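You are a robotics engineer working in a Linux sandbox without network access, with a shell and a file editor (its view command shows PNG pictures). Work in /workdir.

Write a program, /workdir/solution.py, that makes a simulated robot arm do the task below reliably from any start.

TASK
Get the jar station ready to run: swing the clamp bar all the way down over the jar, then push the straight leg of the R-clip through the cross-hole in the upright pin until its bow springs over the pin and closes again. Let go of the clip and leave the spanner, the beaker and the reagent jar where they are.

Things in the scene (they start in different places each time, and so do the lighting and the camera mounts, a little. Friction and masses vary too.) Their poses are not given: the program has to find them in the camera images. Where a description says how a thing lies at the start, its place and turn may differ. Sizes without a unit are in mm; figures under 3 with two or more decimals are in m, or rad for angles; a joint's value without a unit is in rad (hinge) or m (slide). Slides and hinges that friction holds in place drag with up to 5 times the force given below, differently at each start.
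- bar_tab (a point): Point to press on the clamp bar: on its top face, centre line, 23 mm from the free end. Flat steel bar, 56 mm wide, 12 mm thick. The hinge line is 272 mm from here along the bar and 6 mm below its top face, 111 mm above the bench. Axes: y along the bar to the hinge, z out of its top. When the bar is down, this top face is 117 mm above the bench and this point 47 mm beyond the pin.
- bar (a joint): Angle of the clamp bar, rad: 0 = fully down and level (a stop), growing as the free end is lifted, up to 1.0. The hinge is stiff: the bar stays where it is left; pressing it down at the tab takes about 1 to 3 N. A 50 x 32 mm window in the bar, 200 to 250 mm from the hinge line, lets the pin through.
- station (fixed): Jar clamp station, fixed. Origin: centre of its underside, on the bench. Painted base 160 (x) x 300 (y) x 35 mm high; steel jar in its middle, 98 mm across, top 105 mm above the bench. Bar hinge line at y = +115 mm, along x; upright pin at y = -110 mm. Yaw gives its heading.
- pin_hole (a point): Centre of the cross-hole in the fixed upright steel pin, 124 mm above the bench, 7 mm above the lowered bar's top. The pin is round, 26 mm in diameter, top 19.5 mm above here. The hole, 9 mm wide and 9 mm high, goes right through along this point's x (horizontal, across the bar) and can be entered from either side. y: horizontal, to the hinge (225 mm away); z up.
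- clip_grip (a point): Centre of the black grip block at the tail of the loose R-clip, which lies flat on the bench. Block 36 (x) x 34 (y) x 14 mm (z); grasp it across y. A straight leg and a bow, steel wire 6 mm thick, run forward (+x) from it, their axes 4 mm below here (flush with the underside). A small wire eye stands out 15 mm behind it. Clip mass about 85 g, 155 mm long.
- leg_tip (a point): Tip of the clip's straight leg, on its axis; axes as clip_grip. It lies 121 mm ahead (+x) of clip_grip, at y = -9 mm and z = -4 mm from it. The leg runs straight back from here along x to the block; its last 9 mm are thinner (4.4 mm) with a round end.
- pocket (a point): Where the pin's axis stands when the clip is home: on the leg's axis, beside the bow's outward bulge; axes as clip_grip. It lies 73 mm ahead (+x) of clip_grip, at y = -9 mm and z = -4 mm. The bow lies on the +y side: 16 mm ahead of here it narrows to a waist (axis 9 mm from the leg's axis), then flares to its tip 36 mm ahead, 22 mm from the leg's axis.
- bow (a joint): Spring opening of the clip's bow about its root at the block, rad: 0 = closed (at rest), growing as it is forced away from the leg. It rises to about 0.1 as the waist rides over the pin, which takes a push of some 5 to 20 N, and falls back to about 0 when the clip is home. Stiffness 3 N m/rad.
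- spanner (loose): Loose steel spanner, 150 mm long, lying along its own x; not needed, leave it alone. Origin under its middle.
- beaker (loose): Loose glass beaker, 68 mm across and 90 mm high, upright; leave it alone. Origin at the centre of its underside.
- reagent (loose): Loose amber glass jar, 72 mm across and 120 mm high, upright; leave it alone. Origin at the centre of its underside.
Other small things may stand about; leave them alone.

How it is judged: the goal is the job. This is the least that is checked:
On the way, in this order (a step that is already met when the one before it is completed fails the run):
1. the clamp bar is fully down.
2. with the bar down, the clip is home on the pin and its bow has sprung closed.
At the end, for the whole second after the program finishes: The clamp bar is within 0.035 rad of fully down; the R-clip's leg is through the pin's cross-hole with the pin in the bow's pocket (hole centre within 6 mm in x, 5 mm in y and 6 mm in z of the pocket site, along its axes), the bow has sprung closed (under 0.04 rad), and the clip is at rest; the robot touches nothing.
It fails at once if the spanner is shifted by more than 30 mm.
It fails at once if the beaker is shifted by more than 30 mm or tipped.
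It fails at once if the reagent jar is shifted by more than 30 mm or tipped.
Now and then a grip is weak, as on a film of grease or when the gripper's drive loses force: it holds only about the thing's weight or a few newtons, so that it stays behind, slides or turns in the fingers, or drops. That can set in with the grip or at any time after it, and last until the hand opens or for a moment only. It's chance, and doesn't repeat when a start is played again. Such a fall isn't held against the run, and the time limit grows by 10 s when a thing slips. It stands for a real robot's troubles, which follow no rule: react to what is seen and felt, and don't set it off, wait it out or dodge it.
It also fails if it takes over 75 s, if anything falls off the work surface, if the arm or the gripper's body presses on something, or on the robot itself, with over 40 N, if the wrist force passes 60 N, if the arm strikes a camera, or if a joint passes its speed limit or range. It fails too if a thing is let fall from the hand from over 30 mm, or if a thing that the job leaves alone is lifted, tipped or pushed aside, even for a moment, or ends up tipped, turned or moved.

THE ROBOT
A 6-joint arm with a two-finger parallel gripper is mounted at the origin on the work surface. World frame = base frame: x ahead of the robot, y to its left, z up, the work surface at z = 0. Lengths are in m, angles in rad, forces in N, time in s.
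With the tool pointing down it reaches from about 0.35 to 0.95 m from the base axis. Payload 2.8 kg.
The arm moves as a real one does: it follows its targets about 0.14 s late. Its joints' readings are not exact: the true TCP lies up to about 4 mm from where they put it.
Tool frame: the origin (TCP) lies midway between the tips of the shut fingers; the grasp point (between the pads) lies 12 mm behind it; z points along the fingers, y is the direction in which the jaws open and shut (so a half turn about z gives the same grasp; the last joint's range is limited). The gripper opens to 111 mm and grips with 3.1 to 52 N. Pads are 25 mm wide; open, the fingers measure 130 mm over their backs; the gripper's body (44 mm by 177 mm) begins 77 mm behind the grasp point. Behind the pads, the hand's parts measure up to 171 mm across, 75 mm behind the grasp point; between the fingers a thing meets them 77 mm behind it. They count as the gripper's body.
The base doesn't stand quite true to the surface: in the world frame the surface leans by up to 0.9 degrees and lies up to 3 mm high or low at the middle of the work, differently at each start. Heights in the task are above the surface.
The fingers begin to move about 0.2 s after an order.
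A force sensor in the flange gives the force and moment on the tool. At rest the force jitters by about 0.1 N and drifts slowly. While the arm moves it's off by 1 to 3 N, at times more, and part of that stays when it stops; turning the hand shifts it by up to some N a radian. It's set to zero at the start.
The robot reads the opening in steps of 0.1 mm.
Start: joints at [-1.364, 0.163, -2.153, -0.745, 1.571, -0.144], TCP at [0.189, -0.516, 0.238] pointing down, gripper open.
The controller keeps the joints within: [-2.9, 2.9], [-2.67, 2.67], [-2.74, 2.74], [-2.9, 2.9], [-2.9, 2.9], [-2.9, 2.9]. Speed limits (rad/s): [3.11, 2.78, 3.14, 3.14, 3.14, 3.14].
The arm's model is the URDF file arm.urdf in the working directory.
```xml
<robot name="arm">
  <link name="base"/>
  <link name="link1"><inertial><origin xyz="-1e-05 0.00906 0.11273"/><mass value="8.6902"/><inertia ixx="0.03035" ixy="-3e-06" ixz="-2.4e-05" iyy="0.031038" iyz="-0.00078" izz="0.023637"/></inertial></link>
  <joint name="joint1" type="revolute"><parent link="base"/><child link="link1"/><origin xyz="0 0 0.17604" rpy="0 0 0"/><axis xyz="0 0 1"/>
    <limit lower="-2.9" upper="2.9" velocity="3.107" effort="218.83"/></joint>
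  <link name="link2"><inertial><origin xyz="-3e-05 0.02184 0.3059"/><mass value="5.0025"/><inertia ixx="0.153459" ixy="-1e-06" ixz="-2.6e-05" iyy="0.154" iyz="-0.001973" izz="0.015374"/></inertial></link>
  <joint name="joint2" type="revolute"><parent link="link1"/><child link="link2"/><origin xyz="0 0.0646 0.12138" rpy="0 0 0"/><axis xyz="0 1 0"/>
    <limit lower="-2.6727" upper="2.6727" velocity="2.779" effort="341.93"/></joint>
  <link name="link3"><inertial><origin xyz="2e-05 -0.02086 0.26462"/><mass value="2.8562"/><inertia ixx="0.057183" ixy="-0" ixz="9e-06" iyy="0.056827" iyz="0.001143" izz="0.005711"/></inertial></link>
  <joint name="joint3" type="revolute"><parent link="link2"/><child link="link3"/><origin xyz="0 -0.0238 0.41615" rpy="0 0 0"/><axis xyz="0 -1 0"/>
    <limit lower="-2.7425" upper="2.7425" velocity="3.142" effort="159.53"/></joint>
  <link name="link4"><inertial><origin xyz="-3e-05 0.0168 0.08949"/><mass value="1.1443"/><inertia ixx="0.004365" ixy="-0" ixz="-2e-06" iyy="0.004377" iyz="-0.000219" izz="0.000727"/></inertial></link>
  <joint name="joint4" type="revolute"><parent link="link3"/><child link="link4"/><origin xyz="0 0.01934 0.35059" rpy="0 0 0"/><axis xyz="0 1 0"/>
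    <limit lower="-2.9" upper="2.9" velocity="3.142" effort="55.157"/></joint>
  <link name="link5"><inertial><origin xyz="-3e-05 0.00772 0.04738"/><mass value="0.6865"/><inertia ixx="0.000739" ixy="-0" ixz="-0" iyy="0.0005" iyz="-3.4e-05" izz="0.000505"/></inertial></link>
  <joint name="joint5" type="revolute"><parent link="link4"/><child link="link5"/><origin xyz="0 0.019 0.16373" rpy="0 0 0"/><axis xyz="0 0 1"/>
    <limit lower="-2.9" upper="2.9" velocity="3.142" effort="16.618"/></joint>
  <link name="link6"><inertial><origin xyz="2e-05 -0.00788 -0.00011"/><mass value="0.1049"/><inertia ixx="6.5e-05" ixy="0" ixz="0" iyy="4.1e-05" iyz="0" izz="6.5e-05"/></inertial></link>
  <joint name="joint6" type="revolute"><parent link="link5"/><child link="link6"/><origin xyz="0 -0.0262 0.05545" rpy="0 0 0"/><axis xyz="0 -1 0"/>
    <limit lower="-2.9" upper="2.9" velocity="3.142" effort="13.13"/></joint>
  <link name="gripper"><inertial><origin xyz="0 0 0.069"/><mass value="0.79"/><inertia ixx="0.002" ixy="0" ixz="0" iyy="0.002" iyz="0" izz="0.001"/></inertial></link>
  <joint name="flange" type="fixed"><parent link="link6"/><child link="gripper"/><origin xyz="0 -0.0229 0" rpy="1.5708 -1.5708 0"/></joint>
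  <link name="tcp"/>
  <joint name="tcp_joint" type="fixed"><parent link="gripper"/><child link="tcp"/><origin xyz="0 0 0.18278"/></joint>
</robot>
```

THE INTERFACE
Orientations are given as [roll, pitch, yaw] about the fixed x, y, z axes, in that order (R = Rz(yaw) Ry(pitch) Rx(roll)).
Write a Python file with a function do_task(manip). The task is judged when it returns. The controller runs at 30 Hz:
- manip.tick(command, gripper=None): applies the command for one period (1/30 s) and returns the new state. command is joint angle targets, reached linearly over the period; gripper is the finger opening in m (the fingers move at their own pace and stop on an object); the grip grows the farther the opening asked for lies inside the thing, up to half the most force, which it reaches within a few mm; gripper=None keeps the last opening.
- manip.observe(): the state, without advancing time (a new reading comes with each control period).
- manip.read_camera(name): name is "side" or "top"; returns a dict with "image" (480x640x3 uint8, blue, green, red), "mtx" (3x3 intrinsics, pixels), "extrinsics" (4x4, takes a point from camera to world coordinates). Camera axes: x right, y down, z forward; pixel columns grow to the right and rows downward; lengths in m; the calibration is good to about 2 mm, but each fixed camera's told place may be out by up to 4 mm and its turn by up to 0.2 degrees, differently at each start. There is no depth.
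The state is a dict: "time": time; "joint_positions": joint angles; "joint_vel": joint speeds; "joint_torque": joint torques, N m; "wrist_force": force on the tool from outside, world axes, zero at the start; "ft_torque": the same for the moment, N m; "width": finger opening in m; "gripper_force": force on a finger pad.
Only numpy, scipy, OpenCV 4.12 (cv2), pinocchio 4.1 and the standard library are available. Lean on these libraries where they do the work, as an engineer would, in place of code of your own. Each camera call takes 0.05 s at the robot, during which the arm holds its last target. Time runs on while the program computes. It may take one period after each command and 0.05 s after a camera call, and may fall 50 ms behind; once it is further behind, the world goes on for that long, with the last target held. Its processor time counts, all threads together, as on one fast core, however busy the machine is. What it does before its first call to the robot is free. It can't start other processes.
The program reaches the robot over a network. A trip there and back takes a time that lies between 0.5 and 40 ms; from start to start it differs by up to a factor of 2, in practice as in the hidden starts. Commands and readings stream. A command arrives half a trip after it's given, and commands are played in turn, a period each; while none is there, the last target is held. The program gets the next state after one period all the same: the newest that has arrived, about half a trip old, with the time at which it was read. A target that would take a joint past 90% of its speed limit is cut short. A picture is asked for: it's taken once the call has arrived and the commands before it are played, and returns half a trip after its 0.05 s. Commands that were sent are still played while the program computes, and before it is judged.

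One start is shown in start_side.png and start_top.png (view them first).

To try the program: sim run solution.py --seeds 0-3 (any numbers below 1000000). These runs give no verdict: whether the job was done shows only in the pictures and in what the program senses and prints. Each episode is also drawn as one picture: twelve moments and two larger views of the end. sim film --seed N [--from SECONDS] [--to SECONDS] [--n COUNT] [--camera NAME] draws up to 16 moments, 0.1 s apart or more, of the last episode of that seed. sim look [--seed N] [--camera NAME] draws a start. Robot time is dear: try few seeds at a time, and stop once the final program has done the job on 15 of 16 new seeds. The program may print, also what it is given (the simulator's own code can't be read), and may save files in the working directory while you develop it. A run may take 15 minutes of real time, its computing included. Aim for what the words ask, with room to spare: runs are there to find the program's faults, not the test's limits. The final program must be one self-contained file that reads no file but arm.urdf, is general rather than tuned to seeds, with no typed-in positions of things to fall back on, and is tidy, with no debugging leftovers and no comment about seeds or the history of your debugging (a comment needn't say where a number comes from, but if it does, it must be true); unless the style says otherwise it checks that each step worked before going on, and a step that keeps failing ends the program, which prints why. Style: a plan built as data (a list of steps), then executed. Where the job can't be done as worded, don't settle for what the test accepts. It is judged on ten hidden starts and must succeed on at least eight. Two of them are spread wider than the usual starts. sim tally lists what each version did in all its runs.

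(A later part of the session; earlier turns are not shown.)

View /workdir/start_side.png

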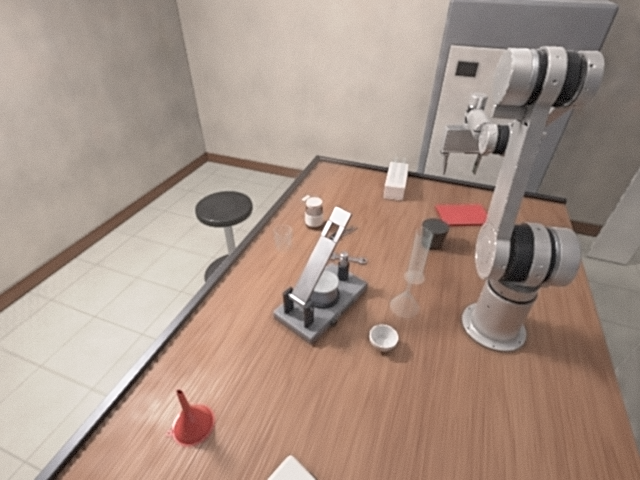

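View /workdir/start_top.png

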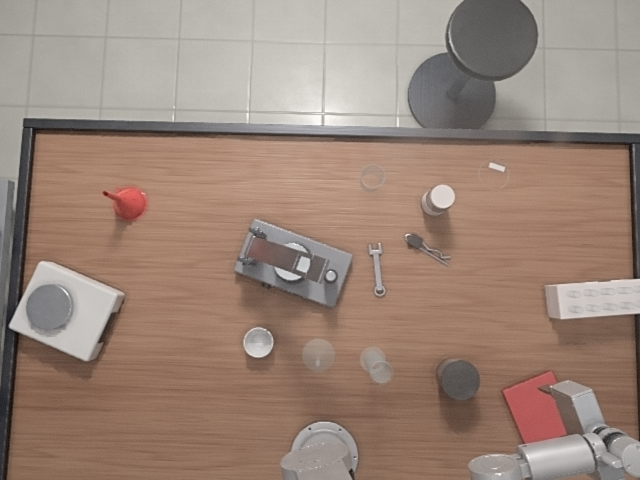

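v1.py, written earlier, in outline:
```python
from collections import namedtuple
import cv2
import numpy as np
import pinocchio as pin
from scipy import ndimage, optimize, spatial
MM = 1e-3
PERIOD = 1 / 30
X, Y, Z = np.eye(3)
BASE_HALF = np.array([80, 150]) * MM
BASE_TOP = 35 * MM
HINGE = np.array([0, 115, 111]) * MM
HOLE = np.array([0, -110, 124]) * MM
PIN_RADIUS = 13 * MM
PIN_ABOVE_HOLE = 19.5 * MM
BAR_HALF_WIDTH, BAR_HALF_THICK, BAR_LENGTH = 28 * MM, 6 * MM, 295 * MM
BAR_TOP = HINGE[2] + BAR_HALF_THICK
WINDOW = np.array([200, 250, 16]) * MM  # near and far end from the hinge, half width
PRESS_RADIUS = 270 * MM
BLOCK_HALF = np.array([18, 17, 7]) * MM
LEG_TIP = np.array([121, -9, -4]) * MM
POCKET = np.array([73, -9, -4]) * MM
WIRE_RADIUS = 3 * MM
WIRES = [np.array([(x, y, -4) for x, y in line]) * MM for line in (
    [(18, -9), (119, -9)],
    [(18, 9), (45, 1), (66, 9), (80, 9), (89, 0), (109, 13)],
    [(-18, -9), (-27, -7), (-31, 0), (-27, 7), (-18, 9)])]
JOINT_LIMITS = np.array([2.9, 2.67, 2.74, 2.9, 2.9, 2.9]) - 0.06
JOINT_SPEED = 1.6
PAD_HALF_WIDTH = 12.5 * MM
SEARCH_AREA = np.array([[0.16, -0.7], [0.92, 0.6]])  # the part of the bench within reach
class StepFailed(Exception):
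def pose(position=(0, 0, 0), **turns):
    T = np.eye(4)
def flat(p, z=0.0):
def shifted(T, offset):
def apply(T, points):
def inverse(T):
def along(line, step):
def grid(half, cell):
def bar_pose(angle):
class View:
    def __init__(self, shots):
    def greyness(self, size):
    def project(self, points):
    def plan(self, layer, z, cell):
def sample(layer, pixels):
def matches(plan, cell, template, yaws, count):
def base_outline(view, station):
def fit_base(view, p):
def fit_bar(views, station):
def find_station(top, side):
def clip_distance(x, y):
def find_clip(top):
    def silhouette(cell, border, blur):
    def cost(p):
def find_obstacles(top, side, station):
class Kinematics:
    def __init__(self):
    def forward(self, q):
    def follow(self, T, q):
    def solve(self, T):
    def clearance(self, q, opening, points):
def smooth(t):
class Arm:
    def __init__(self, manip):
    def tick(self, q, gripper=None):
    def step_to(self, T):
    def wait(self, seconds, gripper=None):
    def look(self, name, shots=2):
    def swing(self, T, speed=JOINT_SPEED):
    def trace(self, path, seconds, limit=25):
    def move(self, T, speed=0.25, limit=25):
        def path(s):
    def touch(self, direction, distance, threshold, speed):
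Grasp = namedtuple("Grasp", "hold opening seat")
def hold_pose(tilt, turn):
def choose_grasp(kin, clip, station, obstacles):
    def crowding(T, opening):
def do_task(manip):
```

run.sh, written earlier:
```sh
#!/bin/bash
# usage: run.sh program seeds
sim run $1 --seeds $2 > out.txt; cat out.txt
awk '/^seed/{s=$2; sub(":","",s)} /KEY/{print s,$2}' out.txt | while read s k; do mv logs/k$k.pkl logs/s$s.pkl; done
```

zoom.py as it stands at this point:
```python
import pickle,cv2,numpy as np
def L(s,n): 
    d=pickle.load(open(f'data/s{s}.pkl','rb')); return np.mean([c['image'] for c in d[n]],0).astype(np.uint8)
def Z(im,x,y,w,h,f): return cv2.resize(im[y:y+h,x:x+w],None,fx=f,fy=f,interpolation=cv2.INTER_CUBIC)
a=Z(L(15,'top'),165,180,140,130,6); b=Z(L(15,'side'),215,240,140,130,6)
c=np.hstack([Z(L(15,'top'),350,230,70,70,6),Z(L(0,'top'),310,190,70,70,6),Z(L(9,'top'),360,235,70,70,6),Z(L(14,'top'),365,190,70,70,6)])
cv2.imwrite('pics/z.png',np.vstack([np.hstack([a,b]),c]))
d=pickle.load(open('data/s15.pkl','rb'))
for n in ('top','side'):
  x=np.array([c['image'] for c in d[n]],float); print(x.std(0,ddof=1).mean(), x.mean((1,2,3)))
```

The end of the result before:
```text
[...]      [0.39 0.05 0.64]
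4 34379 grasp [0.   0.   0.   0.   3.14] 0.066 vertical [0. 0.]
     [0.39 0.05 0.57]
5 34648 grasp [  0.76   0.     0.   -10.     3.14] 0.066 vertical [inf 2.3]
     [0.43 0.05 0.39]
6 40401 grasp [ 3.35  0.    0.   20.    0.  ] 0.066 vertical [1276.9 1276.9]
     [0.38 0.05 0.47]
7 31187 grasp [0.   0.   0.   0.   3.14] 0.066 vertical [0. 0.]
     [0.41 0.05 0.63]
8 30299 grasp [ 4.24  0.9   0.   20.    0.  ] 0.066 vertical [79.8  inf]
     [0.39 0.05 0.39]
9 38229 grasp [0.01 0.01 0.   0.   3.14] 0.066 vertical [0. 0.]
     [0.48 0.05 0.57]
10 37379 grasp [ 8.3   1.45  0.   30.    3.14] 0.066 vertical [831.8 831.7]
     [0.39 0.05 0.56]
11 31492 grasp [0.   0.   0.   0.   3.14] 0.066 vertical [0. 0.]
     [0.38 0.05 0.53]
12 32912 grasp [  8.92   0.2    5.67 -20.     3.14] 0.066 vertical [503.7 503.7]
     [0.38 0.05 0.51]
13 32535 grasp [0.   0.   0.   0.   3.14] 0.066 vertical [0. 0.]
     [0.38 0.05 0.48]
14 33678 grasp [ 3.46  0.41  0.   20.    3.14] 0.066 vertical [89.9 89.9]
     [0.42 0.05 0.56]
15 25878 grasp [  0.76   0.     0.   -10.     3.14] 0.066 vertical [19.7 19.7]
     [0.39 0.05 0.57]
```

```bash
cd /workdir; time ./run.sh dev.py 0-1; cat > pl.py <<'E'
import pickle,sys,numpy as np,cv2
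from v1 import Kinematics
kin=Kinematics()
def load(s):
    log,notes,pics=pickle.load(open(f'logs/s{s}.pkl','rb'))
    D=dict(t=np.array([l[2]['time'] for l in log]),F=np.array([l[2]['wrist_force'] for l in log]),M=np.array([l[2]['ft_torque'] for l in log]),
      c=np.array([kin.forward(l[0])[:3,3] for l in log])*1e3,p=np.array([kin.forward(l[2]['joint_positions'])[:3,3] for l in log])*1e3,
      w=np.array([l[2]['width'] for l in log])*1e3,g=np.array([l[2]['gripper_force'] for l in log]))
    return D,notes,pics
if __name__=='__main__':
    import matplotlib; matplotlib.use('Agg'); import matplotlib.pyplot as P
    D,notes,_=load(sys.argv[1]); a,b=(float(sys.argv[2]),float(sys.argv[3])) if len(sys.argv)>2 else (0,99)
    k=(D['t']>a)&(D['t']<b); t=D['t'][k]
    f,ax=P.subplots(4,1,figsize=(20,12),sharex=True)
    ax[0].plot(t,D['F'][k]);ax[1].plot(t,D['M'][k]);ax[2].plot(t,np.clip((D['c']-D['p'])[k],-3,3));ax[3].plot(t,D['w'][k],t,D['g'][k])
    for x in ax: x.grid()
    for i,n in notes:
        tt=D['t'][min(i,len(D['t'])-1)]
        if a<tt<b: ax[0].axvline(tt,c='k',lw=.5); ax[0].text(tt,ax[0].get_ylim()[1],n,rotation=40)
    P.tight_layout();P.savefig('pics/z.png',dpi=90)
E
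python3 pl.py 0; ls pics
```

```text
seed 0: ran (43.81 s, 0.47 s of it while the program computed)
  peaks (forces smoothed over 0.04 s; joint_speed as a share of its limit): {'wrist_N': 34.17, 'joint_speed': 0.62}
  printed:
    grasp [0.   0.   0.   0.   3.14] 0.066 vertical [0. 0.]
    bar 3.712024545953638
    bench 2.02358566607802
    width 0.03392 27.244426865363494
    top -2.2490693017898633
    side 7.868576977747746
    front 15.022026039908672
    station [0.63776915 0.28809456] ex [-0.98085393 -0.19474488  0.        ]
    KEY 4562927
seed 1: stopped at 10.33 s: the program stopped with an error, or used up its computing time (10.33 s, 0.91 s of it while the program computed)
  peaks (forces smoothed over 0.04 s; joint_speed as a share of its limit): {'wrist_N': 24.65, 'joint_speed': 0.37}
  printed:
    Traceback (most recent call last):
      File "/workdir/dev.py", line 543, in do_task
        try: _inner(m)
             ~~~~~~^^^
      File "/workdir/dev.py", line 476, in do_task
        arm.move(shifted(arm.target, 0.09 * Z))
        ~~~~~~~~^^^^^^^^^^^^^^^^^^^^^^^^^^^^^^^
      File "/workdir/dev.py", line 403, in move
        self.trace(path, max(length / speed, 2.2 * np.sqrt(length), 0.2), limit)
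        ~~~~~~~~~~^^^^^^^^^^^^^^^^^^^^^^^^^^^^^^^^^^^^^^^^^^^^^^^^^^^^^^^^^^^^^^
      File "/workdir/dev.py", line 390, in trace
        raise StepFailed("something is in the way")
    program.StepFailed: something is in the way
    grasp [0.03 0.   0.03 0.   3.14] 0.066 vertical [0. 0.]
    bar -1.2283212851794538
    KEY 4577013
seed 0 drawn, picture: /workdir/pics/film_18_0.png
seed 1 drawn, picture: /workdir/pics/film_18_1.png
2 run
film_18_0.png
film_18_1.png
look_1.png
m_side0.png
m_side1.png
m_top0.png
m_top1.png
z.png
z2.png

real	1m19.411s
user	0m0.061s
sys	0m0.018s
Traceback (most recent call last):
  File "/workdir/pl.py", line 11, in <module>
    import matplotlib; matplotlib.use('Agg'); import matplotlib.pyplot as P
    ^^^^^^^^^^^^^^^^^
ModuleNotFoundError: No module named 'matplotlib'
```

```bash
cd /workdir; python3 - <<'E'
s=open('pl.py').read()
s=s[:s.index("if __name__")]+'''def plot(s,a=0,b=99,out='pics/z.png'):
    D,notes,_=load(s); k=(D['t']>a)&(D['t']<b); t=D['t'][k]; W,H=1900,260
    px=lambda x:((x-t[0])/(t[-1]-t[0])*(W-60)+55); rows=[]
    for nm,Y in (('F',D['F']),('M',D['M']),('c-p',np.clip(D['c']-D['p'],-3,3)),('w,g',np.c_[D['w'],D['g']])):
        Y=Y[k]; lo,hi=Y.min(),Y.max()+1e-6; im=np.full((H,W,3),255,np.uint8); py=lambda y:H-10-(y-lo)/(hi-lo)*(H-25)
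        st=10**np.floor(np.log10((hi-lo)/3)); st*=1 if (hi-lo)/st<9 else 2 if (hi-lo)/st<18 else 5
        for y in np.arange(np.ceil(lo/st)*st,hi,st): cv2.line(im,(50,int(py(y))),(W,int(py(y))),(220,)*3); cv2.putText(im,'%.3g'%round(y,5),(0,int(py(y))+4),0,.45,0)
        for x in np.arange(np.ceil(t[0]),t[-1]): cv2.line(im,(int(px(x)),0),(int(px(x)),H),(230,)*3); cv2.putText(im,'%d'%x,(int(px(x)),H-1),0,.4,0)
        for j,c in zip(range(Y.shape[1]),((0,0,255),(0,160,0),(255,0,0))): cv2.polylines(im,[np.c_[px(t),py(Y[:,j])].astype(np.int32)],False,c,1,16)
        for i,n in notes:
            tt=D['t'][min(i,len(D['t'])-1)]
            if a<tt<b: cv2.line(im,(int(px(tt)),0),(int(px(tt)),H),(120,)*3); cv2.putText(im,n,(int(px(tt)),12),0,.45,0)
        cv2.putText(im,nm,(60,30),0,.6,0); rows.append(im)
    cv2.imwrite(out,np.vstack(rows))
if __name__=='__main__': plot(sys.argv[1],*map(float,sys.argv[2:4]),*sys.argv[4:])
'''
open('pl.py','w').write(s)
E
python3 pl.py 0 0 21; python3 pl.py 0 21 99 pics/z2.png
```

View /workdir/pics/film_18_0.png

View /workdir/pics/z.png

View /workdir/pics/z2.png

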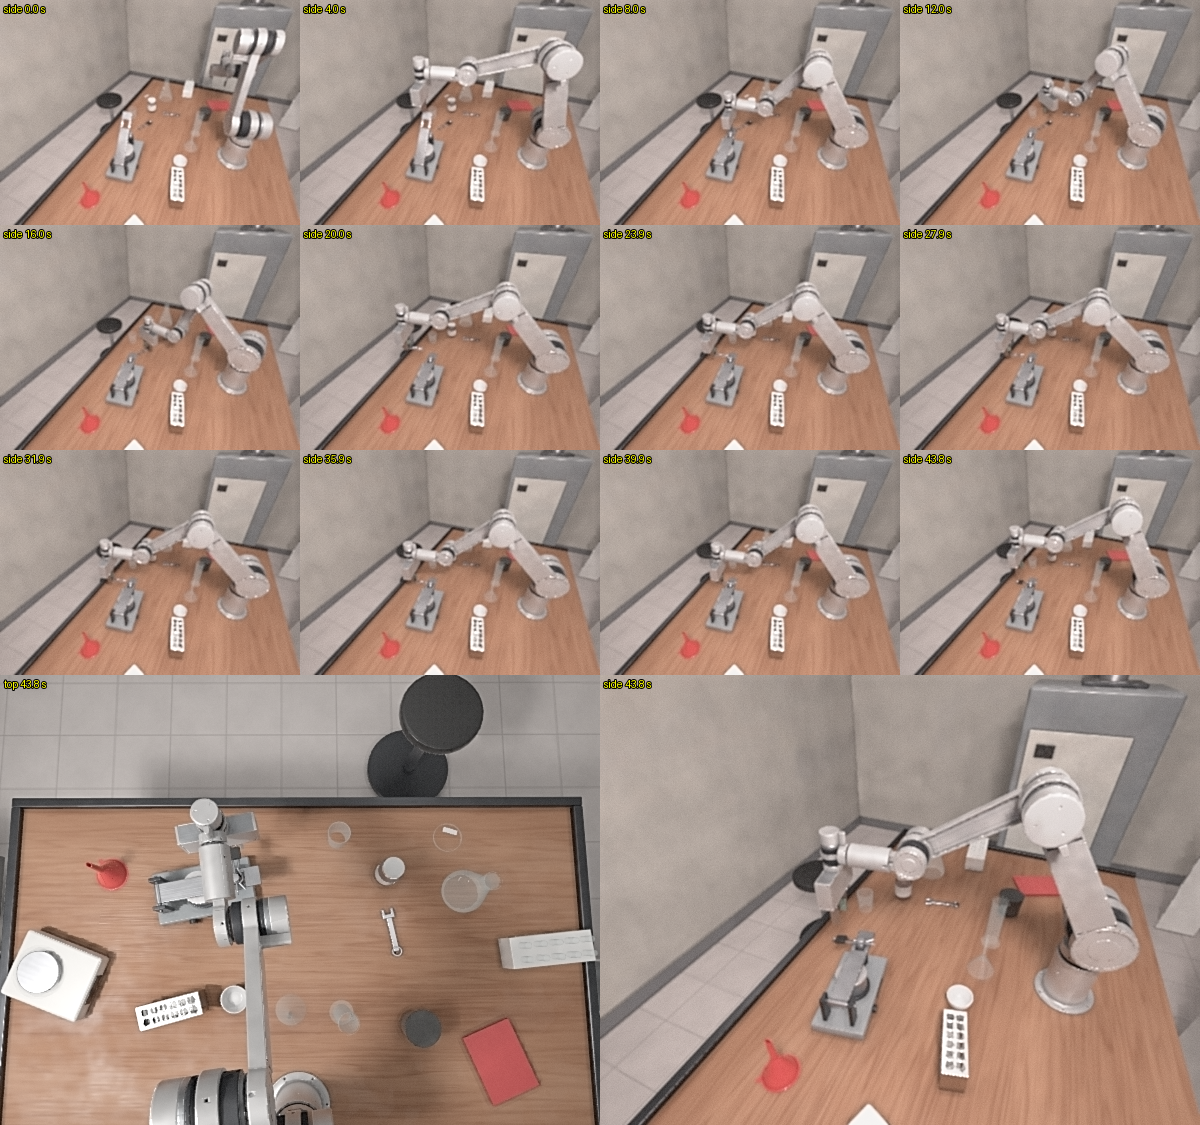

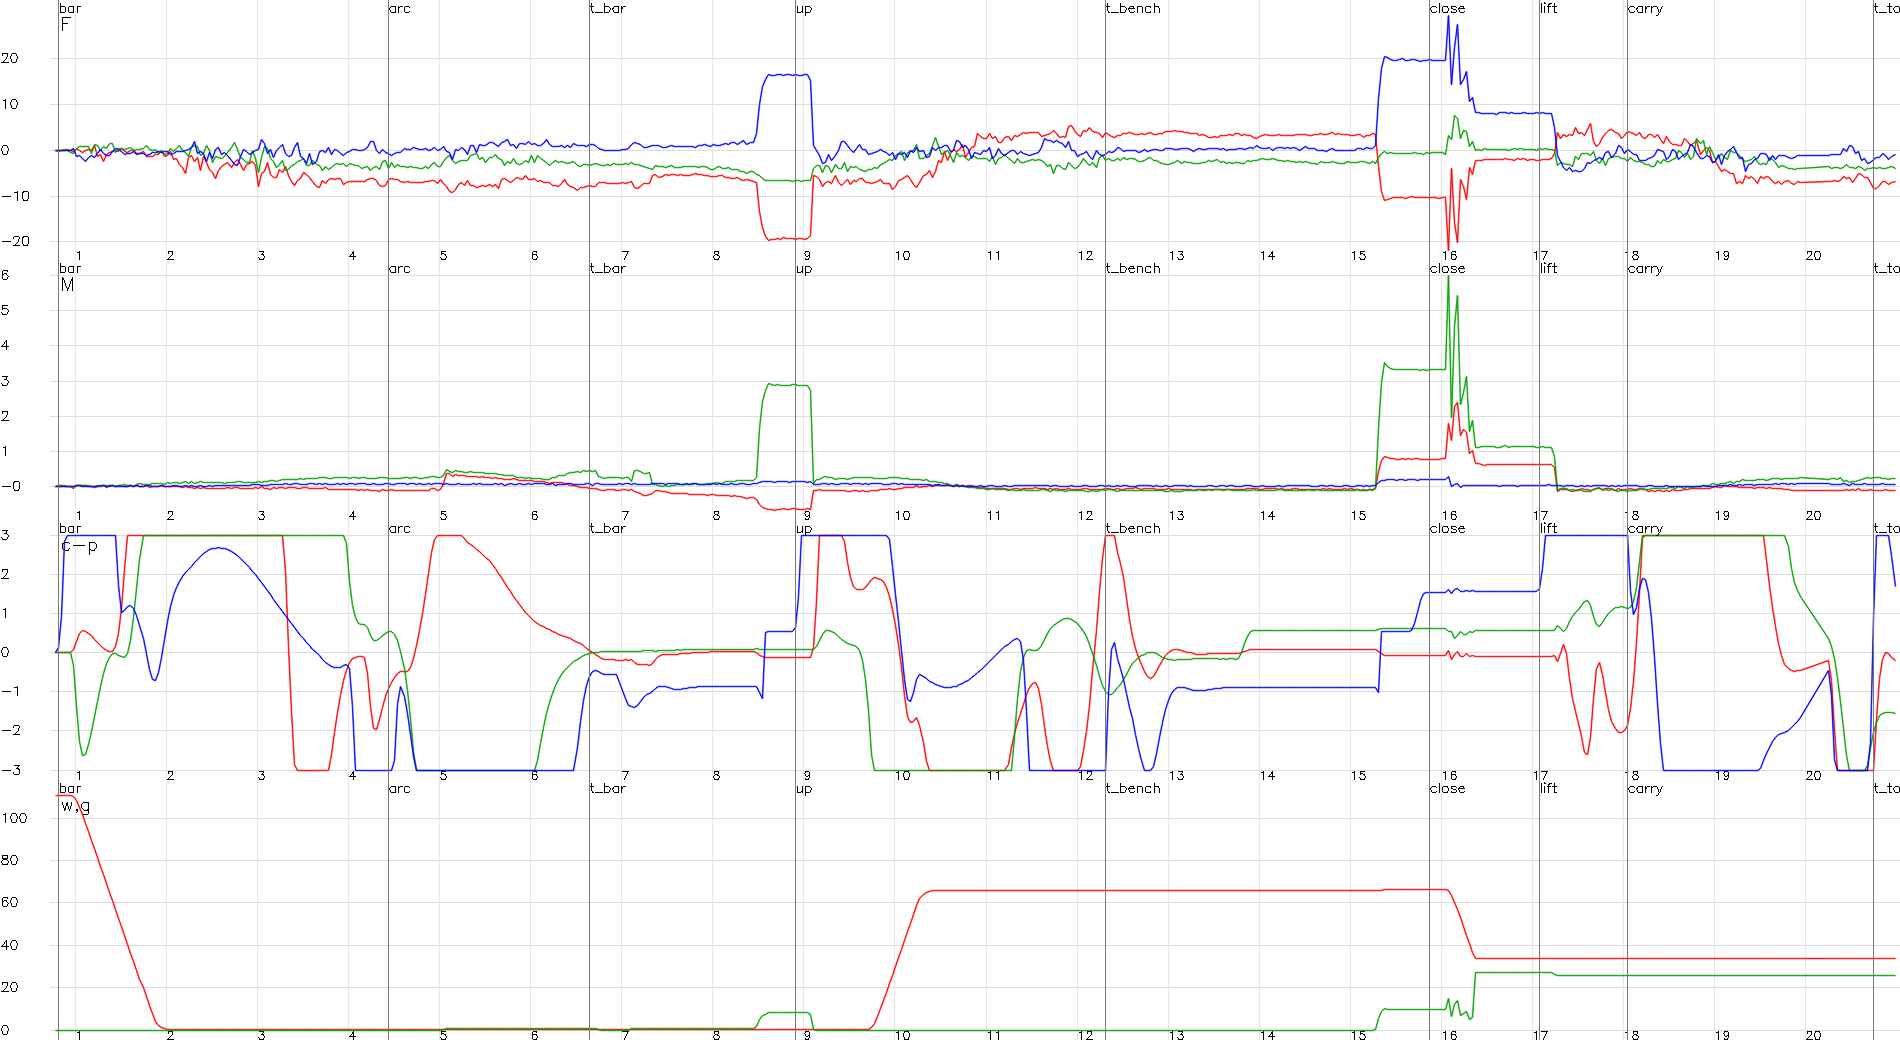

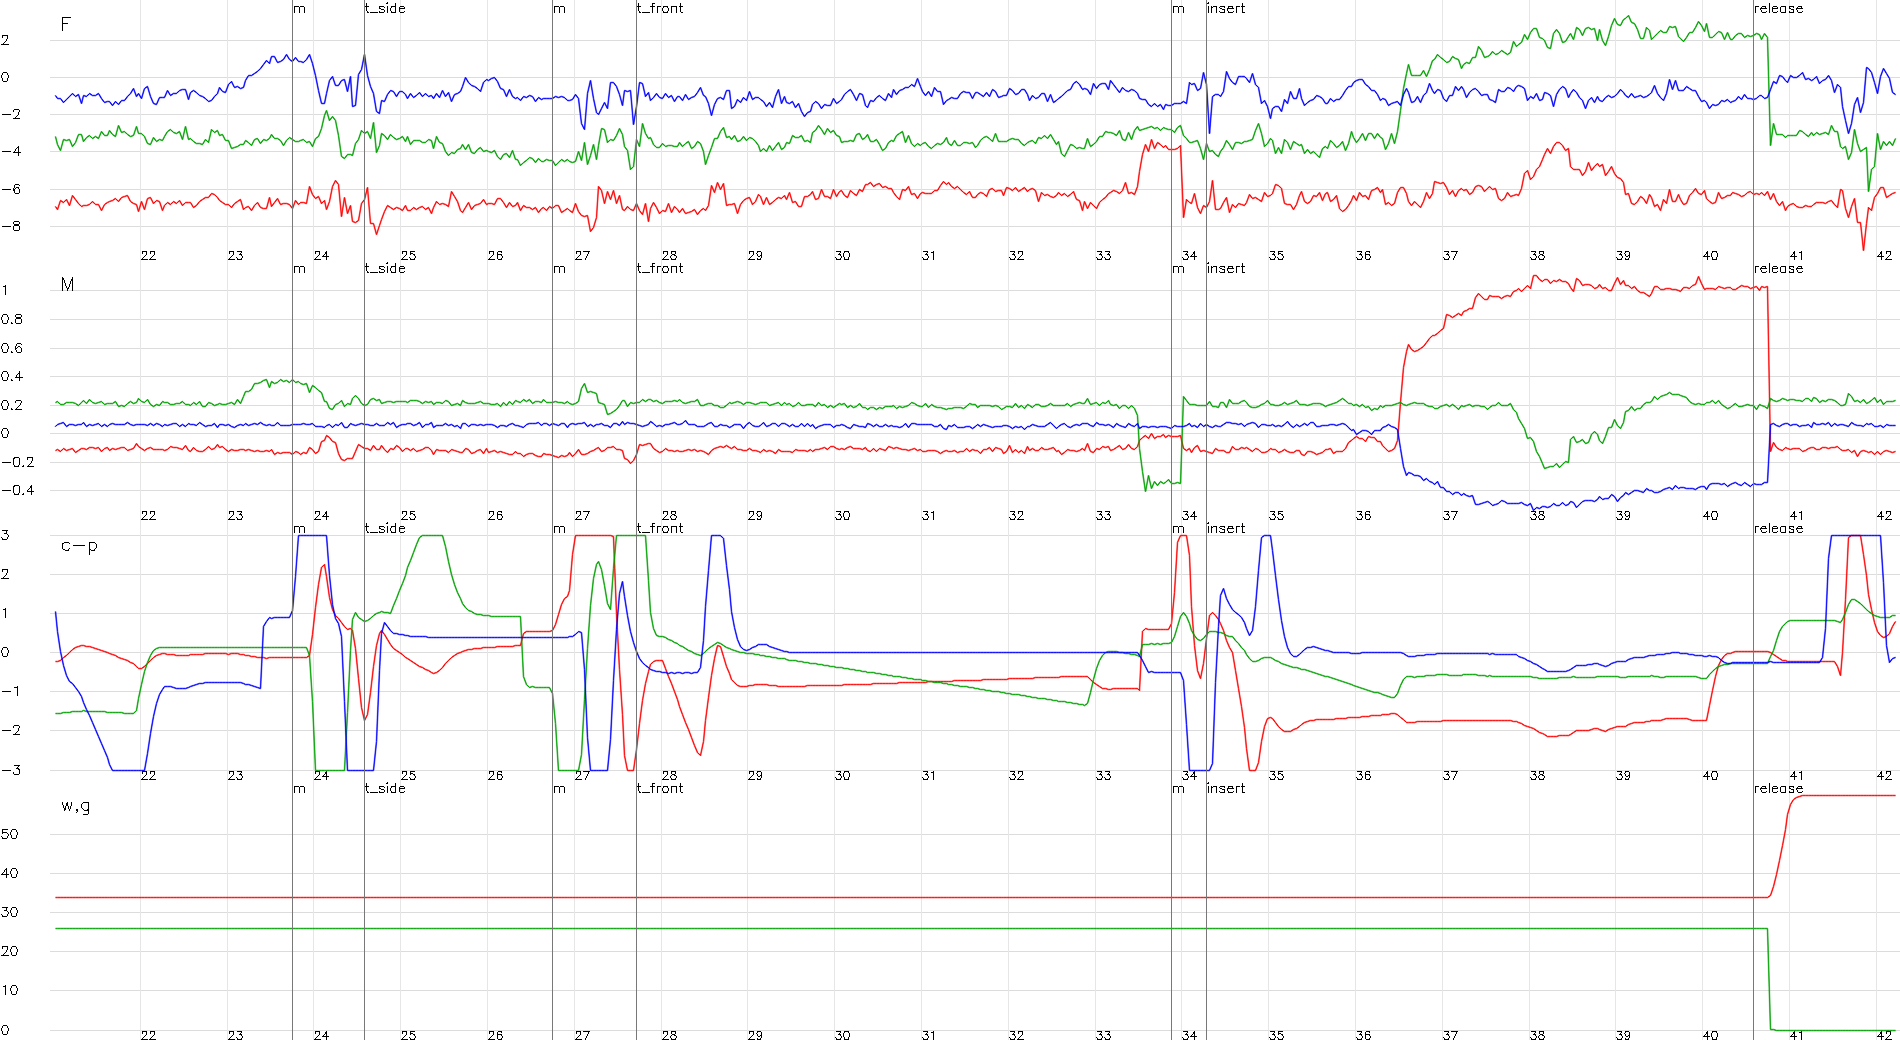

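```bash
cd /workdir; cat > pj.py <<'E'
import pickle,sys,numpy as np
from pl import *
np.set_printoptions(precision=2,suppress=True,linewidth=200)
log,notes,_=pickle.load(open(f'logs/s{sys.argv[1]}.pkl','rb')); D,_,_=load(sys.argv[1])
a,b=map(float,sys.argv[2:4]); st=int(sys.argv[4]); q0=None
for i,l in enumerate(log):
    if a<l[2]['time']<b and i%st==0:
        if q0 is None: q0=l[0]; p0=D['c'][i]
        print('%.2f'%l[2]['time'],'qc',(l[0]-q0)[:4]*1e3,'err',(l[0]-l[2]['joint_positions'])*1e3,'tau',l[2]['joint_torque'][:3].round(1),'p',D['p'][i]-p0,'M',D['M'][i])
E
python3 pj.py 0 20.3 24.2 2; echo; python3 pj.py 0 24.4 26 2;echo; python3 pj.py 0 32 34 3
```

```text
20.32 qc [0. 0. 0. 0.] err [  0.18  -1.09 -10.76  -9.4   -0.01  -0.11] tau [ 14.4 -23.   29.6] p [1.99 0.15 2.73] M [-0.13  0.21  0.05]
20.38 qc [ -0.31  -3.25 -28.1  -24.85] err [ -0.24  -4.37 -38.87 -34.25  -0.01  -0.39] tau [ 14.4 -27.9  12.8] p [1.97 0.23 2.72] M [-0.13  0.23  0.05]
20.45 qc [ -0.78  -7.13 -68.93 -61.8 ] err [ -0.71  -8.19 -75.24 -67.23  -0.01  -0.73] tau [ 13.7 -42.4  -7.1] p [1.14 0.11 1.27] M [-0.09  0.17  0.04]
20.52 qc [  -1.29   -9.99 -111.17 -101.18] err [ -1.22 -11.06 -94.34 -83.92  -0.01  -0.96] tau [ 12.3 -60.1  -2.9] p [-2.8  -0.47 -5.96] M [-0.11  0.15  0.07]
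20.58 qc [  -1.71  -11.33 -143.78 -132.45] err [ -1.64 -12.43 -91.44 -84.56  -0.01  -0.98] tau [ 10.7 -74.3   2.5] p [-10.13  -1.56 -17.8 ] M [-0.08  0.17  0.05]
20.65 qc [  -1.94  -11.7  -160.5  -148.8 ] err [ -1.87 -12.36 -69.67 -67.54  -0.01  -0.76] tau [  9.4 -75.    8.8] p [-18.4   -2.78 -29.95] M [-0.12  0.21  0.07]
20.72 qc [  -1.98  -11.75 -163.61 -151.86] err [ -1.92 -11.28 -40.53 -41.91  -0.01  -0.43] tau [  8.6 -71.5  13.2] p [-25.38  -3.82 -39.16] M [-0.1   0.21  0.05]
20.78 qc [  -1.98  -11.75 -163.61 -151.86] err [ -1.91 -10.26 -20.25 -23.13  -0.01  -0.19] tau [  7.6 -74.7  13.1] p [-29.7   -4.46 -44.45] M [-0.11  0.26  0.06]
20.85 qc [  -1.98  -11.75 -163.61 -151.86] err [ -1.91  -8.75 -10.46 -12.22  -0.01  -0.08] tau [  6.1 -75.   10.6] p [-31.25  -4.69 -45.78] M [-0.13  0.21  0.07]
20.92 qc [  -1.98  -11.75 -163.61 -151.86] err [-1.91 -6.45 -6.48 -6.64 -0.01 -0.03] tau [  4.6 -70.8   8.2] p [-31.38  -4.71 -44.74] M [-0.12  0.21  0.06]
20.98 qc [  -1.98  -11.75 -163.61 -151.86] err [-1.91 -4.   -4.61 -3.87 -0.02 -0.01] tau [  3.  -66.8   7.1] p [-31.22  -4.69 -43.14] M [-0.11  0.21  0.06]
21.05 qc [  -1.98  -11.75 -163.61 -151.86] err [-1.91 -2.12 -3.35 -2.46 -0.01 -0.  ] tau [  1.4 -65.3   6.9] p [-31.18  -4.68 -41.98] M [-0.11  0.23  0.07]
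21.12 qc [  -1.98  -11.26 -163.82 -152.55] err [-1.91 -0.54 -2.58 -2.39 -0.01  0.  ] tau [ -0.1 -65.6   6.9] p [-31.28  -4.7  -41.44] M [-0.11  0.21  0.08]
21.18 qc [  -1.98  -10.78 -164.03 -153.25] err [-1.91  0.33 -2.01 -2.43 -0.01  0.  ] tau [ -1.8 -66.1   6.9] p [-31.42  -4.72 -41.39] M [-0.11  0.22  0.06]
21.25 qc [  -1.98  -10.29 -164.24 -153.94] err [-1.91  0.82 -1.53 -2.36 -0.01  0.  ] tau [ -3.3 -64.8   7.1] p [-31.54  -4.74 -41.56] M [-0.13  0.21  0.06]
21.32 qc [  -1.98   -9.81 -164.44 -154.64] err [-1.91  1.3  -1.19 -2.21 -0.01 -0.  ] tau [ -4.9 -62.4   7.1] p [-31.59  -4.74 -41.65] M [-0.1   0.22  0.06]
21.38 qc [  -1.98   -9.32 -164.65 -155.33] err [-1.91  1.79 -0.98 -2.04 -0.01  0.  ] tau [ -6.6 -59.5   7.1] p [-31.58  -4.74 -41.67] M [-0.11  0.21  0.05]
21.45 qc [  -1.98   -8.84 -164.86 -156.02] err [-1.91  2.28 -0.83 -1.92 -0.01  0.  ] tau [ -8.1 -55.9   7. ] p [-31.54  -4.74 -41.67] M [-0.1   0.22  0.06]
21.52 qc [  -1.98   -8.35 -165.06 -156.71] err [-1.91  2.77 -0.72 -1.83 -0.01  0.  ] tau [ -9.7 -51.6   7. ] p [-31.5   -4.73 -41.65] M [-0.1   0.22  0.07]
21.58 qc [  -1.98   -7.86 -165.27 -157.41] err [-1.91  3.25 -0.64 -1.75 -0.01  0.  ] tau [-11.4 -46.7   7. ] p [-31.45  -4.72 -41.63] M [-0.1   0.21  0.06]
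21.65 qc [  -1.98   -7.37 -165.47 -158.1 ] err [-1.91  3.74 -0.59 -1.7  -0.01 -0.  ] tau [-12.9 -41.3   7.1] p [-31.39  -4.72 -41.59] M [-0.12  0.21  0.07]
21.72 qc [  -1.98   -6.89 -165.68 -158.79] err [-1.91  4.22 -0.55 -1.66 -0.01  0.  ] tau [-14.4 -35.1   7. ] p [-31.33  -4.71 -41.55] M [-0.11  0.23  0.07]
21.78 qc [  -1.98   -6.4  -165.88 -159.48] err [-1.91  4.72 -0.52 -1.63 -0.01  0.  ] tau [-16.1 -28.4   7. ] p [-31.27  -4.7  -41.51] M [-0.1   0.19  0.06]
21.85 qc [  -1.98   -5.91 -166.08 -160.17] err [-1.91  5.21 -0.5  -1.61 -0.01  0.  ] tau [-17.7 -20.9   7. ] p [-31.2   -4.69 -41.46] M [-0.12  0.21  0.08]
21.92 qc [  -1.98   -5.42 -166.28 -160.86] err [-1.91  5.67 -0.5  -1.58 -0.01  0.  ] tau [-19.2 -14.6   7. ] p [-31.13  -4.68 -41.43] M [-0.11  0.21  0.06]
21.98 qc [  -1.98   -4.93 -166.48 -161.55] err [-1.39  5.27 -0.58 -1.45 -0.02 -0.  ] tau [-15.8 -16.1   6.6] p [-31.02  -5.07 -42.01] M [-0.09  0.25  0.06]
22.05 qc [  -1.98   -4.44 -166.68 -162.24] err [-0.56  4.1  -0.53 -1.55 -0.01  0.  ] tau [-14.7 -19.4   6.9] p [-31.06  -5.74 -43.31] M [-0.12  0.22  0.06]
22.12 qc [  -1.98   -3.95 -166.88 -162.93] err [-0.05  2.82 -0.42 -1.65 -0.01  0.  ] tau [-14.6 -21.7   7.1] p [-31.22  -6.17 -44.72] M [-0.1   0.2   0.07]
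22.18 qc [  -1.98   -3.46 -167.08 -163.62] err [ 0.16  1.89 -0.36 -1.65 -0.01  0.  ] tau [-14.9 -22.4   7.1] p [-31.34  -6.35 -45.82] M [-0.11  0.2   0.07]
22.25 qc [  -1.98   -2.97 -167.28 -164.31] err [ 0.18  1.41 -0.37 -1.61 -0.01 -0.  ] tau [-15.  -21.9   7.1] p [-31.38  -6.37 -46.51] M [-0.11  0.22  0.05]
22.32 qc [  -1.98   -2.47 -167.47 -165.  ] err [ 0.18  1.27 -0.41 -1.57 -0.01 -0.  ] tau [-14.9 -21.1   7. ] p [-31.38  -6.37 -46.92] M [-0.11  0.22  0.06]
22.38 qc [  -1.98   -1.98 -167.67 -165.69] err [ 0.18  1.28 -0.45 -1.54 -0.01 -0.  ] tau [-14.7 -20.4   6.9] p [-31.35  -6.37 -47.22] M [-0.1   0.21  0.07]
22.45 qc [  -1.98   -1.49 -167.86 -166.38] err [ 0.18  1.31 -0.46 -1.53 -0.01  0.  ] tau [-14.6 -20.2   6.9] p [-31.34  -6.37 -47.53] M [-0.1   0.21  0.05]
22.52 qc [  -1.98   -0.99 -168.06 -167.06] err [ 0.18  1.3  -0.46 -1.53 -0.01  0.  ] tau [-14.5 -20.2   6.9] p [-31.34  -6.37 -47.87] M [-0.08  0.2   0.05]
22.58 qc [  -1.98   -0.5  -168.25 -167.75] err [ 0.18  1.25 -0.45 -1.54 -0.01 -0.  ] tau [-14.3 -20.4   6.9] p [-31.36  -6.37 -48.25] M [-0.12  0.2   0.07]
22.65 qc [  -1.98   -0.01 -168.44 -168.44] err [ 0.18  1.2  -0.43 -1.54 -0.01  0.  ] tau [-14.1 -20.5   6.9] p [-31.37  -6.37 -48.63] M [-0.12  0.21  0.06]
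22.72 qc [  -1.98    0.49 -168.64 -169.13] err [ 0.18  1.15 -0.43 -1.55 -0.01 -0.  ] tau [-14.  -20.6   6.9] p [-31.38  -6.37 -49.  ] M [-0.12  0.19  0.06]
22.78 qc [  -1.98    0.98 -168.83 -169.81] err [ 0.18  1.13 -0.43 -1.55 -0.01  0.  ] tau [-13.9 -20.5   6.9] p [-31.38  -6.37 -49.36] M [-0.09  0.22  0.06]
22.85 qc [  -1.98    1.48 -169.02 -170.5 ] err [ 0.18  1.13 -0.43 -1.54 -0.01 -0.  ] tau [-13.7 -20.5   6.9] p [-31.38  -6.37 -49.69] M [-0.11  0.2   0.07]
22.92 qc [  -1.98    1.97 -169.21 -171.18] err [ 0.18  1.12 -0.43 -1.54 -0.01 -0.  ] tau [-13.6 -20.4   6.9] p [-31.38  -6.37 -50.03] M [-0.1   0.21  0.06]
22.98 qc [  -1.98    2.47 -169.4  -171.87] err [ 0.18  1.13 -0.42 -1.54 -0.01  0.  ] tau [-13.4 -20.4   6.8] p [-31.38  -6.37 -50.36] M [-0.11  0.2   0.06]
23.05 qc [  -1.98    2.97 -169.58 -172.55] err [ 0.18  1.12 -0.43 -1.54 -0.01  0.  ] tau [-13.2 -20.4   6.8] p [-31.38  -6.37 -50.69] M [-0.11  0.22  0.05]
23.12 qc [  -1.98    3.47 -169.77 -173.24] err [ 0.18  1.12 -0.43 -1.54 -0.01 -0.  ] tau [-13.1 -20.4   6.8] p [-31.38  -6.37 -51.03] M [-0.12  0.24  0.06]
23.18 qc [  -1.98    3.96 -169.96 -173.92] err [ 0.18  1.13 -0.45 -1.5  -0.01 -0.  ] tau [-13.  -20.3   6.7] p [-31.36  -6.37 -51.33] M [-0.11  0.26  0.06]
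23.25 qc [  -1.98    4.46 -170.14 -174.61] err [ 0.18  1.16 -0.49 -1.47 -0.01  0.  ] tau [-12.7 -20.    6.6] p [-31.33  -6.36 -51.62] M [-0.11  0.3   0.06]
23.32 qc [  -1.98    4.96 -170.33 -175.29] err [ 0.18  1.2  -0.51 -1.46 -0.01 -0.  ] tau [-12.6 -19.9   6.5] p [-31.31  -6.36 -51.91] M [-0.13  0.35  0.07]
23.38 qc [  -1.98    5.46 -170.51 -175.97] err [ 0.18  1.23 -0.54 -1.43 -0.01  0.  ] tau [-12.5 -19.6   6.4] p [-31.29  -6.36 -52.2 ] M [-0.13  0.36  0.08]
23.45 qc [  -1.98    3.34 -169.72 -173.06] err [ 0.18 -1.36  0.41  2.15 -0.01  0.  ] tau [-12.4 -21.3   6.5] p [-31.28  -6.36 -52.5 ] M [-0.12  0.38  0.06]
23.52 qc [  -1.98    3.34 -169.72 -173.06] err [ 0.18 -1.47  0.42  2.21 -0.01  0.  ] tau [-12.1 -26.    7.1] p [-31.28  -6.36 -52.58] M [-0.11  0.37  0.06]
23.58 qc [  -1.98    3.34 -169.72 -173.06] err [ 0.18 -1.48  0.42  2.21 -0.01  0.  ] tau [-12.  -28.3   7.5] p [-31.28  -6.36 -52.58] M [-0.13  0.36  0.08]
23.65 qc [  -1.98    3.34 -169.72 -173.06] err [ 0.18 -1.48  0.42  2.21 -0.01  0.  ] tau [-11.9 -30.    7.7] p [-31.28  -6.36 -52.59] M [-0.13  0.36  0.05]
23.72 qc [  -1.98    3.34 -169.72 -173.06] err [ 0.18 -1.48  0.42  2.21 -0.01  0.  ] tau [-11.7 -31.7   8.1] p [-31.28  -6.36 -52.59] M [-0.13  0.36  0.05]
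23.78 qc [  -1.98    1.77 -169.13 -170.91] err [ 0.18 -3.04  1.01  4.36 -0.01  0.  ] tau [-11.6 -33.9   8.3] p [-31.29  -6.36 -52.59] M [-0.12  0.36  0.06]
23.85 qc [  -1.98   -2.52 -167.45 -164.93] err [ 0.18 -7.34  2.69 10.34 -0.01  0.  ] tau [-11.4 -42.8   9.5] p [-31.28  -6.36 -52.58] M [-0.15  0.35  0.06]
23.92 qc [  -1.98   -4.07 -166.83 -162.76] err [ 0.18 -8.89  3.32 12.51 -0.01  0.  ] tau [-11.3 -63.   12.7] p [-31.28  -6.36 -52.59] M [-0.14  0.35  0.06]
23.98 qc [  -3.82   -4.55 -167.81 -163.26] err [-1.66 -9.2   2.36  9.77 -0.01 -1.84] tau [-11.3 -74.8  15.6] p [-31.78  -6.43 -52.95] M [-0.11  0.34  0.07]
24.05 qc [ -12.5    -6.75 -172.29 -165.54] err [-10.34  -9.96  -2.12   3.14  -0.02 -10.38] tau [-17.5 -73.8  16.2] p [-32.57  -6.55 -52.78] M [-0.13  0.3   0.05]
24.12 qc [ -25.98   -9.93 -178.77 -168.83] err [-22.56 -10.63  -8.58  -1.7   -0.05 -20.4 ] tau [-26.6 -73.8  10.8] p [-32.32  -7.5  -51.16] M [-0.05  0.22  0.05]
24.18 qc [ -37.78  -12.48 -183.96 -171.48] err [-28.1   -9.76 -13.36  -4.31  -0.05 -24.5 ] tau [-28.3 -72.5   3.2] p [-30.81 -12.25 -48.66] M [-0.03  0.17  0.06]

24.45 qc [0. 0. 0. 0.] err [  0.99  19.33  -7.75 -30.87   0.01  -1.72] tau [ -9.7 -35.6   6.4] p [-0.56 -0.84 12.15] M [-0.17  0.25  0.07]
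24.52 qc [-0.    7.22 -2.28 -9.5 ] err [  1.23  25.99  -7.33 -29.71  -0.02  -0.65] tau [-11.2   7.    5.3] p [ 0.66 -0.89 12.71] M [-0.07  0.25  0.06]
24.58 qc [ -0.     7.67  -2.42 -10.08] err [  1.24  20.96  -4.57 -16.41  -0.01  -0.22] tau [-9.5  1.9  5.1] p [ 1.74 -0.79 10.05] M [-0.1   0.2   0.06]
24.65 qc [ -0.     7.67  -2.42 -10.08] err [ 1.26 11.83 -1.82 -8.15 -0.01 -0.06] tau [ -8.3 -24.9   7.3] p [ 1.02 -0.88  3.38] M [-0.11  0.24  0.06]
24.72 qc [ -0.     7.67  -2.42 -10.08] err [ 1.25  4.18 -0.07 -4.69 -0.01 -0.  ] tau [ -7.1 -38.    8.3] p [-0.18 -1.   -2.69] M [-0.11  0.24  0.07]
24.78 qc [ -0.     7.67  -2.42 -10.08] err [ 1.25  0.38  0.41 -2.71 -0.01  0.02] tau [ -6.  -35.5   7.8] p [-0.55 -1.03 -5.45] M [-0.08  0.21  0.06]
24.85 qc [ -0.     7.67  -2.42 -10.08] err [ 1.25 -0.24  0.37 -1.35 -0.01  0.02] tau [ -5.  -29.2   7.9] p [-0.32 -1.01 -5.62] M [-0.13  0.23  0.08]
24.92 qc [  0.26   7.67  -2.41 -10.08] err [ 1.5  -0.23  0.37 -0.6  -0.01  0.28] tau [ -3.9 -29.8   8.1] p [-0.14 -0.99 -5.45] M [-0.11  0.22  0.08]
24.98 qc [  0.77   7.68  -2.39 -10.07] err [ 2.01 -0.23  0.39 -0.42 -0.01  0.79] tau [ -2.1 -30.3   8.4] p [-0.11 -0.99 -5.42] M [-0.1   0.23  0.06]
25.05 qc [  1.28   7.68  -2.38 -10.06] err [ 2.53 -0.22  0.41 -0.28 -0.01  1.3 ] tau [  0.5 -30.6   8.6] p [-0.08 -0.99 -5.39] M [-0.11  0.22  0.07]
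25.12 qc [  1.79   7.69  -2.36 -10.05] err [ 3.03 -0.21  0.43 -0.19 -0.01  1.81] tau [  3.6 -30.9   8.9] p [-0.06 -0.98 -5.37] M [-0.12  0.23  0.07]
25.18 qc [  2.3    7.7   -2.34 -10.04] err [ 3.55 -0.21  0.44 -0.13 -0.01  2.32] tau [  7.1 -31.1   9.2] p [-0.05 -0.99 -5.36] M [-0.12  0.23  0.07]
25.25 qc [  2.81   7.71  -2.32 -10.03] err [ 4.06 -0.2   0.47 -0.09 -0.01  2.83] tau [ 10.9 -31.4   9.4] p [-0.04 -0.98 -5.36] M [-0.11  0.21  0.04]
25.32 qc [  3.32   7.72  -2.3  -10.02] err [ 4.56 -0.19  0.48 -0.06 -0.01  3.34] tau [ 15.2 -31.6   9.7] p [-0.04 -0.98 -5.35] M [-0.09  0.22  0.07]
25.38 qc [  3.83   7.73  -2.28 -10.01] err [ 5.05 -0.18  0.5  -0.04  0.01  2.82] tau [ 17.9 -31.8  10.1] p [-0.04 -0.96 -5.35] M [-0.14  0.2   0.04]
25.45 qc [  4.34   7.74  -2.26 -10.  ] err [ 4.49 -0.17  0.52 -0.02 -0.01  2.5 ] tau [ 15.8 -32.   10.5] p [-0.21 -0.14 -5.34] M [-0.12  0.22  0.06]
25.52 qc [ 4.85  7.75 -2.24 -9.99] err [ 3.48 -0.16  0.55 -0.   -0.01  2.13] tau [ 14.6 -32.3  10.7] p [-0.45  1.03 -5.35] M [-0.12  0.23  0.07]
25.58 qc [ 5.36  7.76 -2.22 -9.98] err [ 2.58 -0.15  0.57  0.   -0.01  1.9 ] tau [ 14.2 -32.4  11.1] p [-0.68  2.12 -5.35] M [-0.11  0.2   0.06]
25.65 qc [ 5.87  7.77 -2.2  -9.97] err [ 1.96 -0.14  0.59  0.02 -0.01  1.72] tau [ 14.3 -32.6  11.5] p [-0.86  2.98 -5.34] M [-0.13  0.21  0.06]
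25.72 qc [ 6.38  7.78 -2.17 -9.95] err [ 1.58 -0.13  0.61  0.03 -0.01  1.58] tau [ 14.4 -32.7  11.8] p [-1.01  3.66 -5.34] M [-0.13  0.24  0.07]
25.78 qc [ 6.89  7.79 -2.15 -9.94] err [ 1.37 -0.11  0.64  0.04 -0.01  1.47] tau [ 14.5 -32.9  12.2] p [-1.13  4.21 -5.34] M [-0.11  0.21  0.05]
25.85 qc [ 7.4   7.81 -2.12 -9.93] err [ 1.27 -0.1   0.67  0.05 -0.02  1.4 ] tau [ 14.5 -32.9  12.6] p [-1.23  4.69 -5.35] M [-0.13  0.21  0.06]
25.92 qc [ 7.91  7.82 -2.09 -9.91] err [ 1.21 -0.09  0.69  0.07 -0.01  1.34] tau [ 14.6 -33.1  13.1] p [-1.32  5.12 -5.35] M [-0.11  0.22  0.06]
25.98 qc [ 8.42  7.83 -2.07 -9.9 ] err [ 1.18 -0.08  0.72  0.09 -0.01  1.29] tau [ 14.7 -33.2  13.6] p [-1.41  5.54 -5.35] M [-0.1   0.21  0.06]

32.05 qc [0. 0. 0. 0.] err [-1.19 -1.76 -3.69 -1.93 -0.01 -0.22] tau [ -4.4 -70.9   6.9] p [0.67 1.06 0.  ] M [-0.13  0.19  0.04]
32.15 qc [-0.04 -1.17 -2.46 -1.29] err [-1.23 -1.75 -3.69 -1.93 -0.01 -0.27] tau [ -6.  -70.9   6.8] p [0.07 0.98 0.  ] M [-0.11  0.2   0.05]
32.25 qc [-0.09 -2.34 -4.91 -2.57] err [-1.27 -1.75 -3.68 -1.92 -0.01 -0.31] tau [ -7.6 -70.8   6.9] p [-0.52  0.89  0.  ] M [-0.12  0.2   0.05]
32.35 qc [-0.13 -3.51 -7.36 -3.85] err [-1.32 -1.75 -3.68 -1.92 -0.01 -0.36] tau [ -9.2 -70.7   6.8] p [-1.12  0.81  0.  ] M [-0.12  0.2   0.05]
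32.45 qc [-0.18 -4.68 -9.81 -5.13] err [-1.37 -1.74 -3.67 -1.92 -0.01  0.23] tau [-11.  -70.7   6.8] p [-1.72  0.73  0.01] M [-0.11  0.2   0.06]
32.55 qc [ -0.22  -5.84 -12.25  -6.41] err [-1.41 -1.74 -3.66 -1.92 -0.01  0.21] tau [-12.8 -70.7   6.8] p [-2.31  0.65  0.  ] M [-0.13  0.2   0.04]
32.65 qc [ -0.26  -7.   -14.69  -7.69] err [-1.45 -1.74 -3.66 -1.91 -0.01  0.17] tau [-14.6 -70.6   6.8] p [-2.91  0.56  0.  ] M [-0.13  0.2   0.07]
32.75 qc [ -0.31  -8.17 -17.13  -8.96] err [-1.5  -1.74 -3.66 -1.91 -0.01  0.12] tau [-16.5 -70.7   6.8] p [-3.5   0.48  0.01] M [-0.12  0.2   0.06]
32.85 qc [ -0.35  -9.33 -19.56 -10.23] err [-1.54 -1.74 -3.65 -1.91 -0.01  0.07] tau [-18.4 -70.6   6.8] p [-4.1  0.4  0. ] M [-0.1   0.21  0.07]
32.95 qc [ -0.4  -10.48 -21.99 -11.51] err [-1.13 -1.73 -3.64 -1.91 -0.01  0.03] tau [-15.8 -70.5   6.8] p [-4.62 -0.04 -0.  ] M [-0.12  0.2   0.05]
33.05 qc [ -0.44 -11.64 -24.42 -12.77] err [-0.11 -1.73 -3.64 -1.9  -0.01 -0.02] tau [-14.6 -70.4   6.8] p [-5.01 -0.96  0.01] M [-0.11  0.2   0.06]
33.15 qc [ -0.49 -12.8  -26.84 -14.04] err [ 0.21 -1.73 -3.64 -1.9  -0.01 -0.06] tau [-15.  -70.4   6.7] p [-5.54 -1.32  0.  ] M [-0.09  0.23  0.07]
33.25 qc [ -0.53 -13.95 -29.26 -15.31] err [ 0.18 -1.73 -3.63 -1.9  -0.01 -0.1 ] tau [-15.  -70.4   6.7] p [-6.13 -1.42  0.  ] M [-0.1   0.2   0.07]
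33.35 qc [ -0.58 -15.1  -31.67 -16.57] err [ 0.13 -1.72 -3.62 -1.89 -0.01 -0.15] tau [-14.9 -70.3   6.7] p [-6.73 -1.49  0.  ] M [-0.1   0.2   0.05]
33.45 qc [ -0.62 -16.25 -34.09 -17.83] err [ 0.09 -1.72 -3.62 -1.9  -0.01 -0.19] tau [-14.8 -70.2   6.6] p [-7.33 -1.58  0.01] M [-0.11  0.18  0.05]
33.55 qc [ -0.54 -14.18 -29.75 -15.56] err [ 0.17  1.51  2.93  2.12 -0.02 -0.12] tau [-14.8 -70.1   5.8] p [-7.72 -1.63  0.21] M [-0.02 -0.26  0.05]
33.65 qc [ -0.54 -14.18 -29.75 -15.56] err [ 0.18  2.11  3.67  2.87 -0.02 -0.12] tau [-14.4 -61.3  11.9] p [-7.78 -1.65  0.5 ] M [ 0.   -0.38  0.05]
33.75 qc [ -0.54 -14.18 -29.75 -15.56] err [ 0.17  2.12  3.66  2.87 -0.01 -0.12] tau [-14.1 -56.8  16.3] p [-7.78 -1.64  0.51] M [-0.02 -0.33  0.05]
33.85 qc [ -0.54 -14.18 -29.75 -15.56] err [ 0.17  2.12  3.67  2.88 -0.01 -0.12] tau [-13.9 -52.8  19.8] p [-7.78 -1.64  0.51] M [-0.01 -0.32  0.04]
33.95 qc [ -0.37  -9.85 -20.66 -10.81] err [ 0.34  6.46 12.75  7.63 -0.02  0.05] tau [-13.6 -46.5  24.9] p [-7.78 -1.64  0.51] M [-0.02 -0.34  0.05]
```

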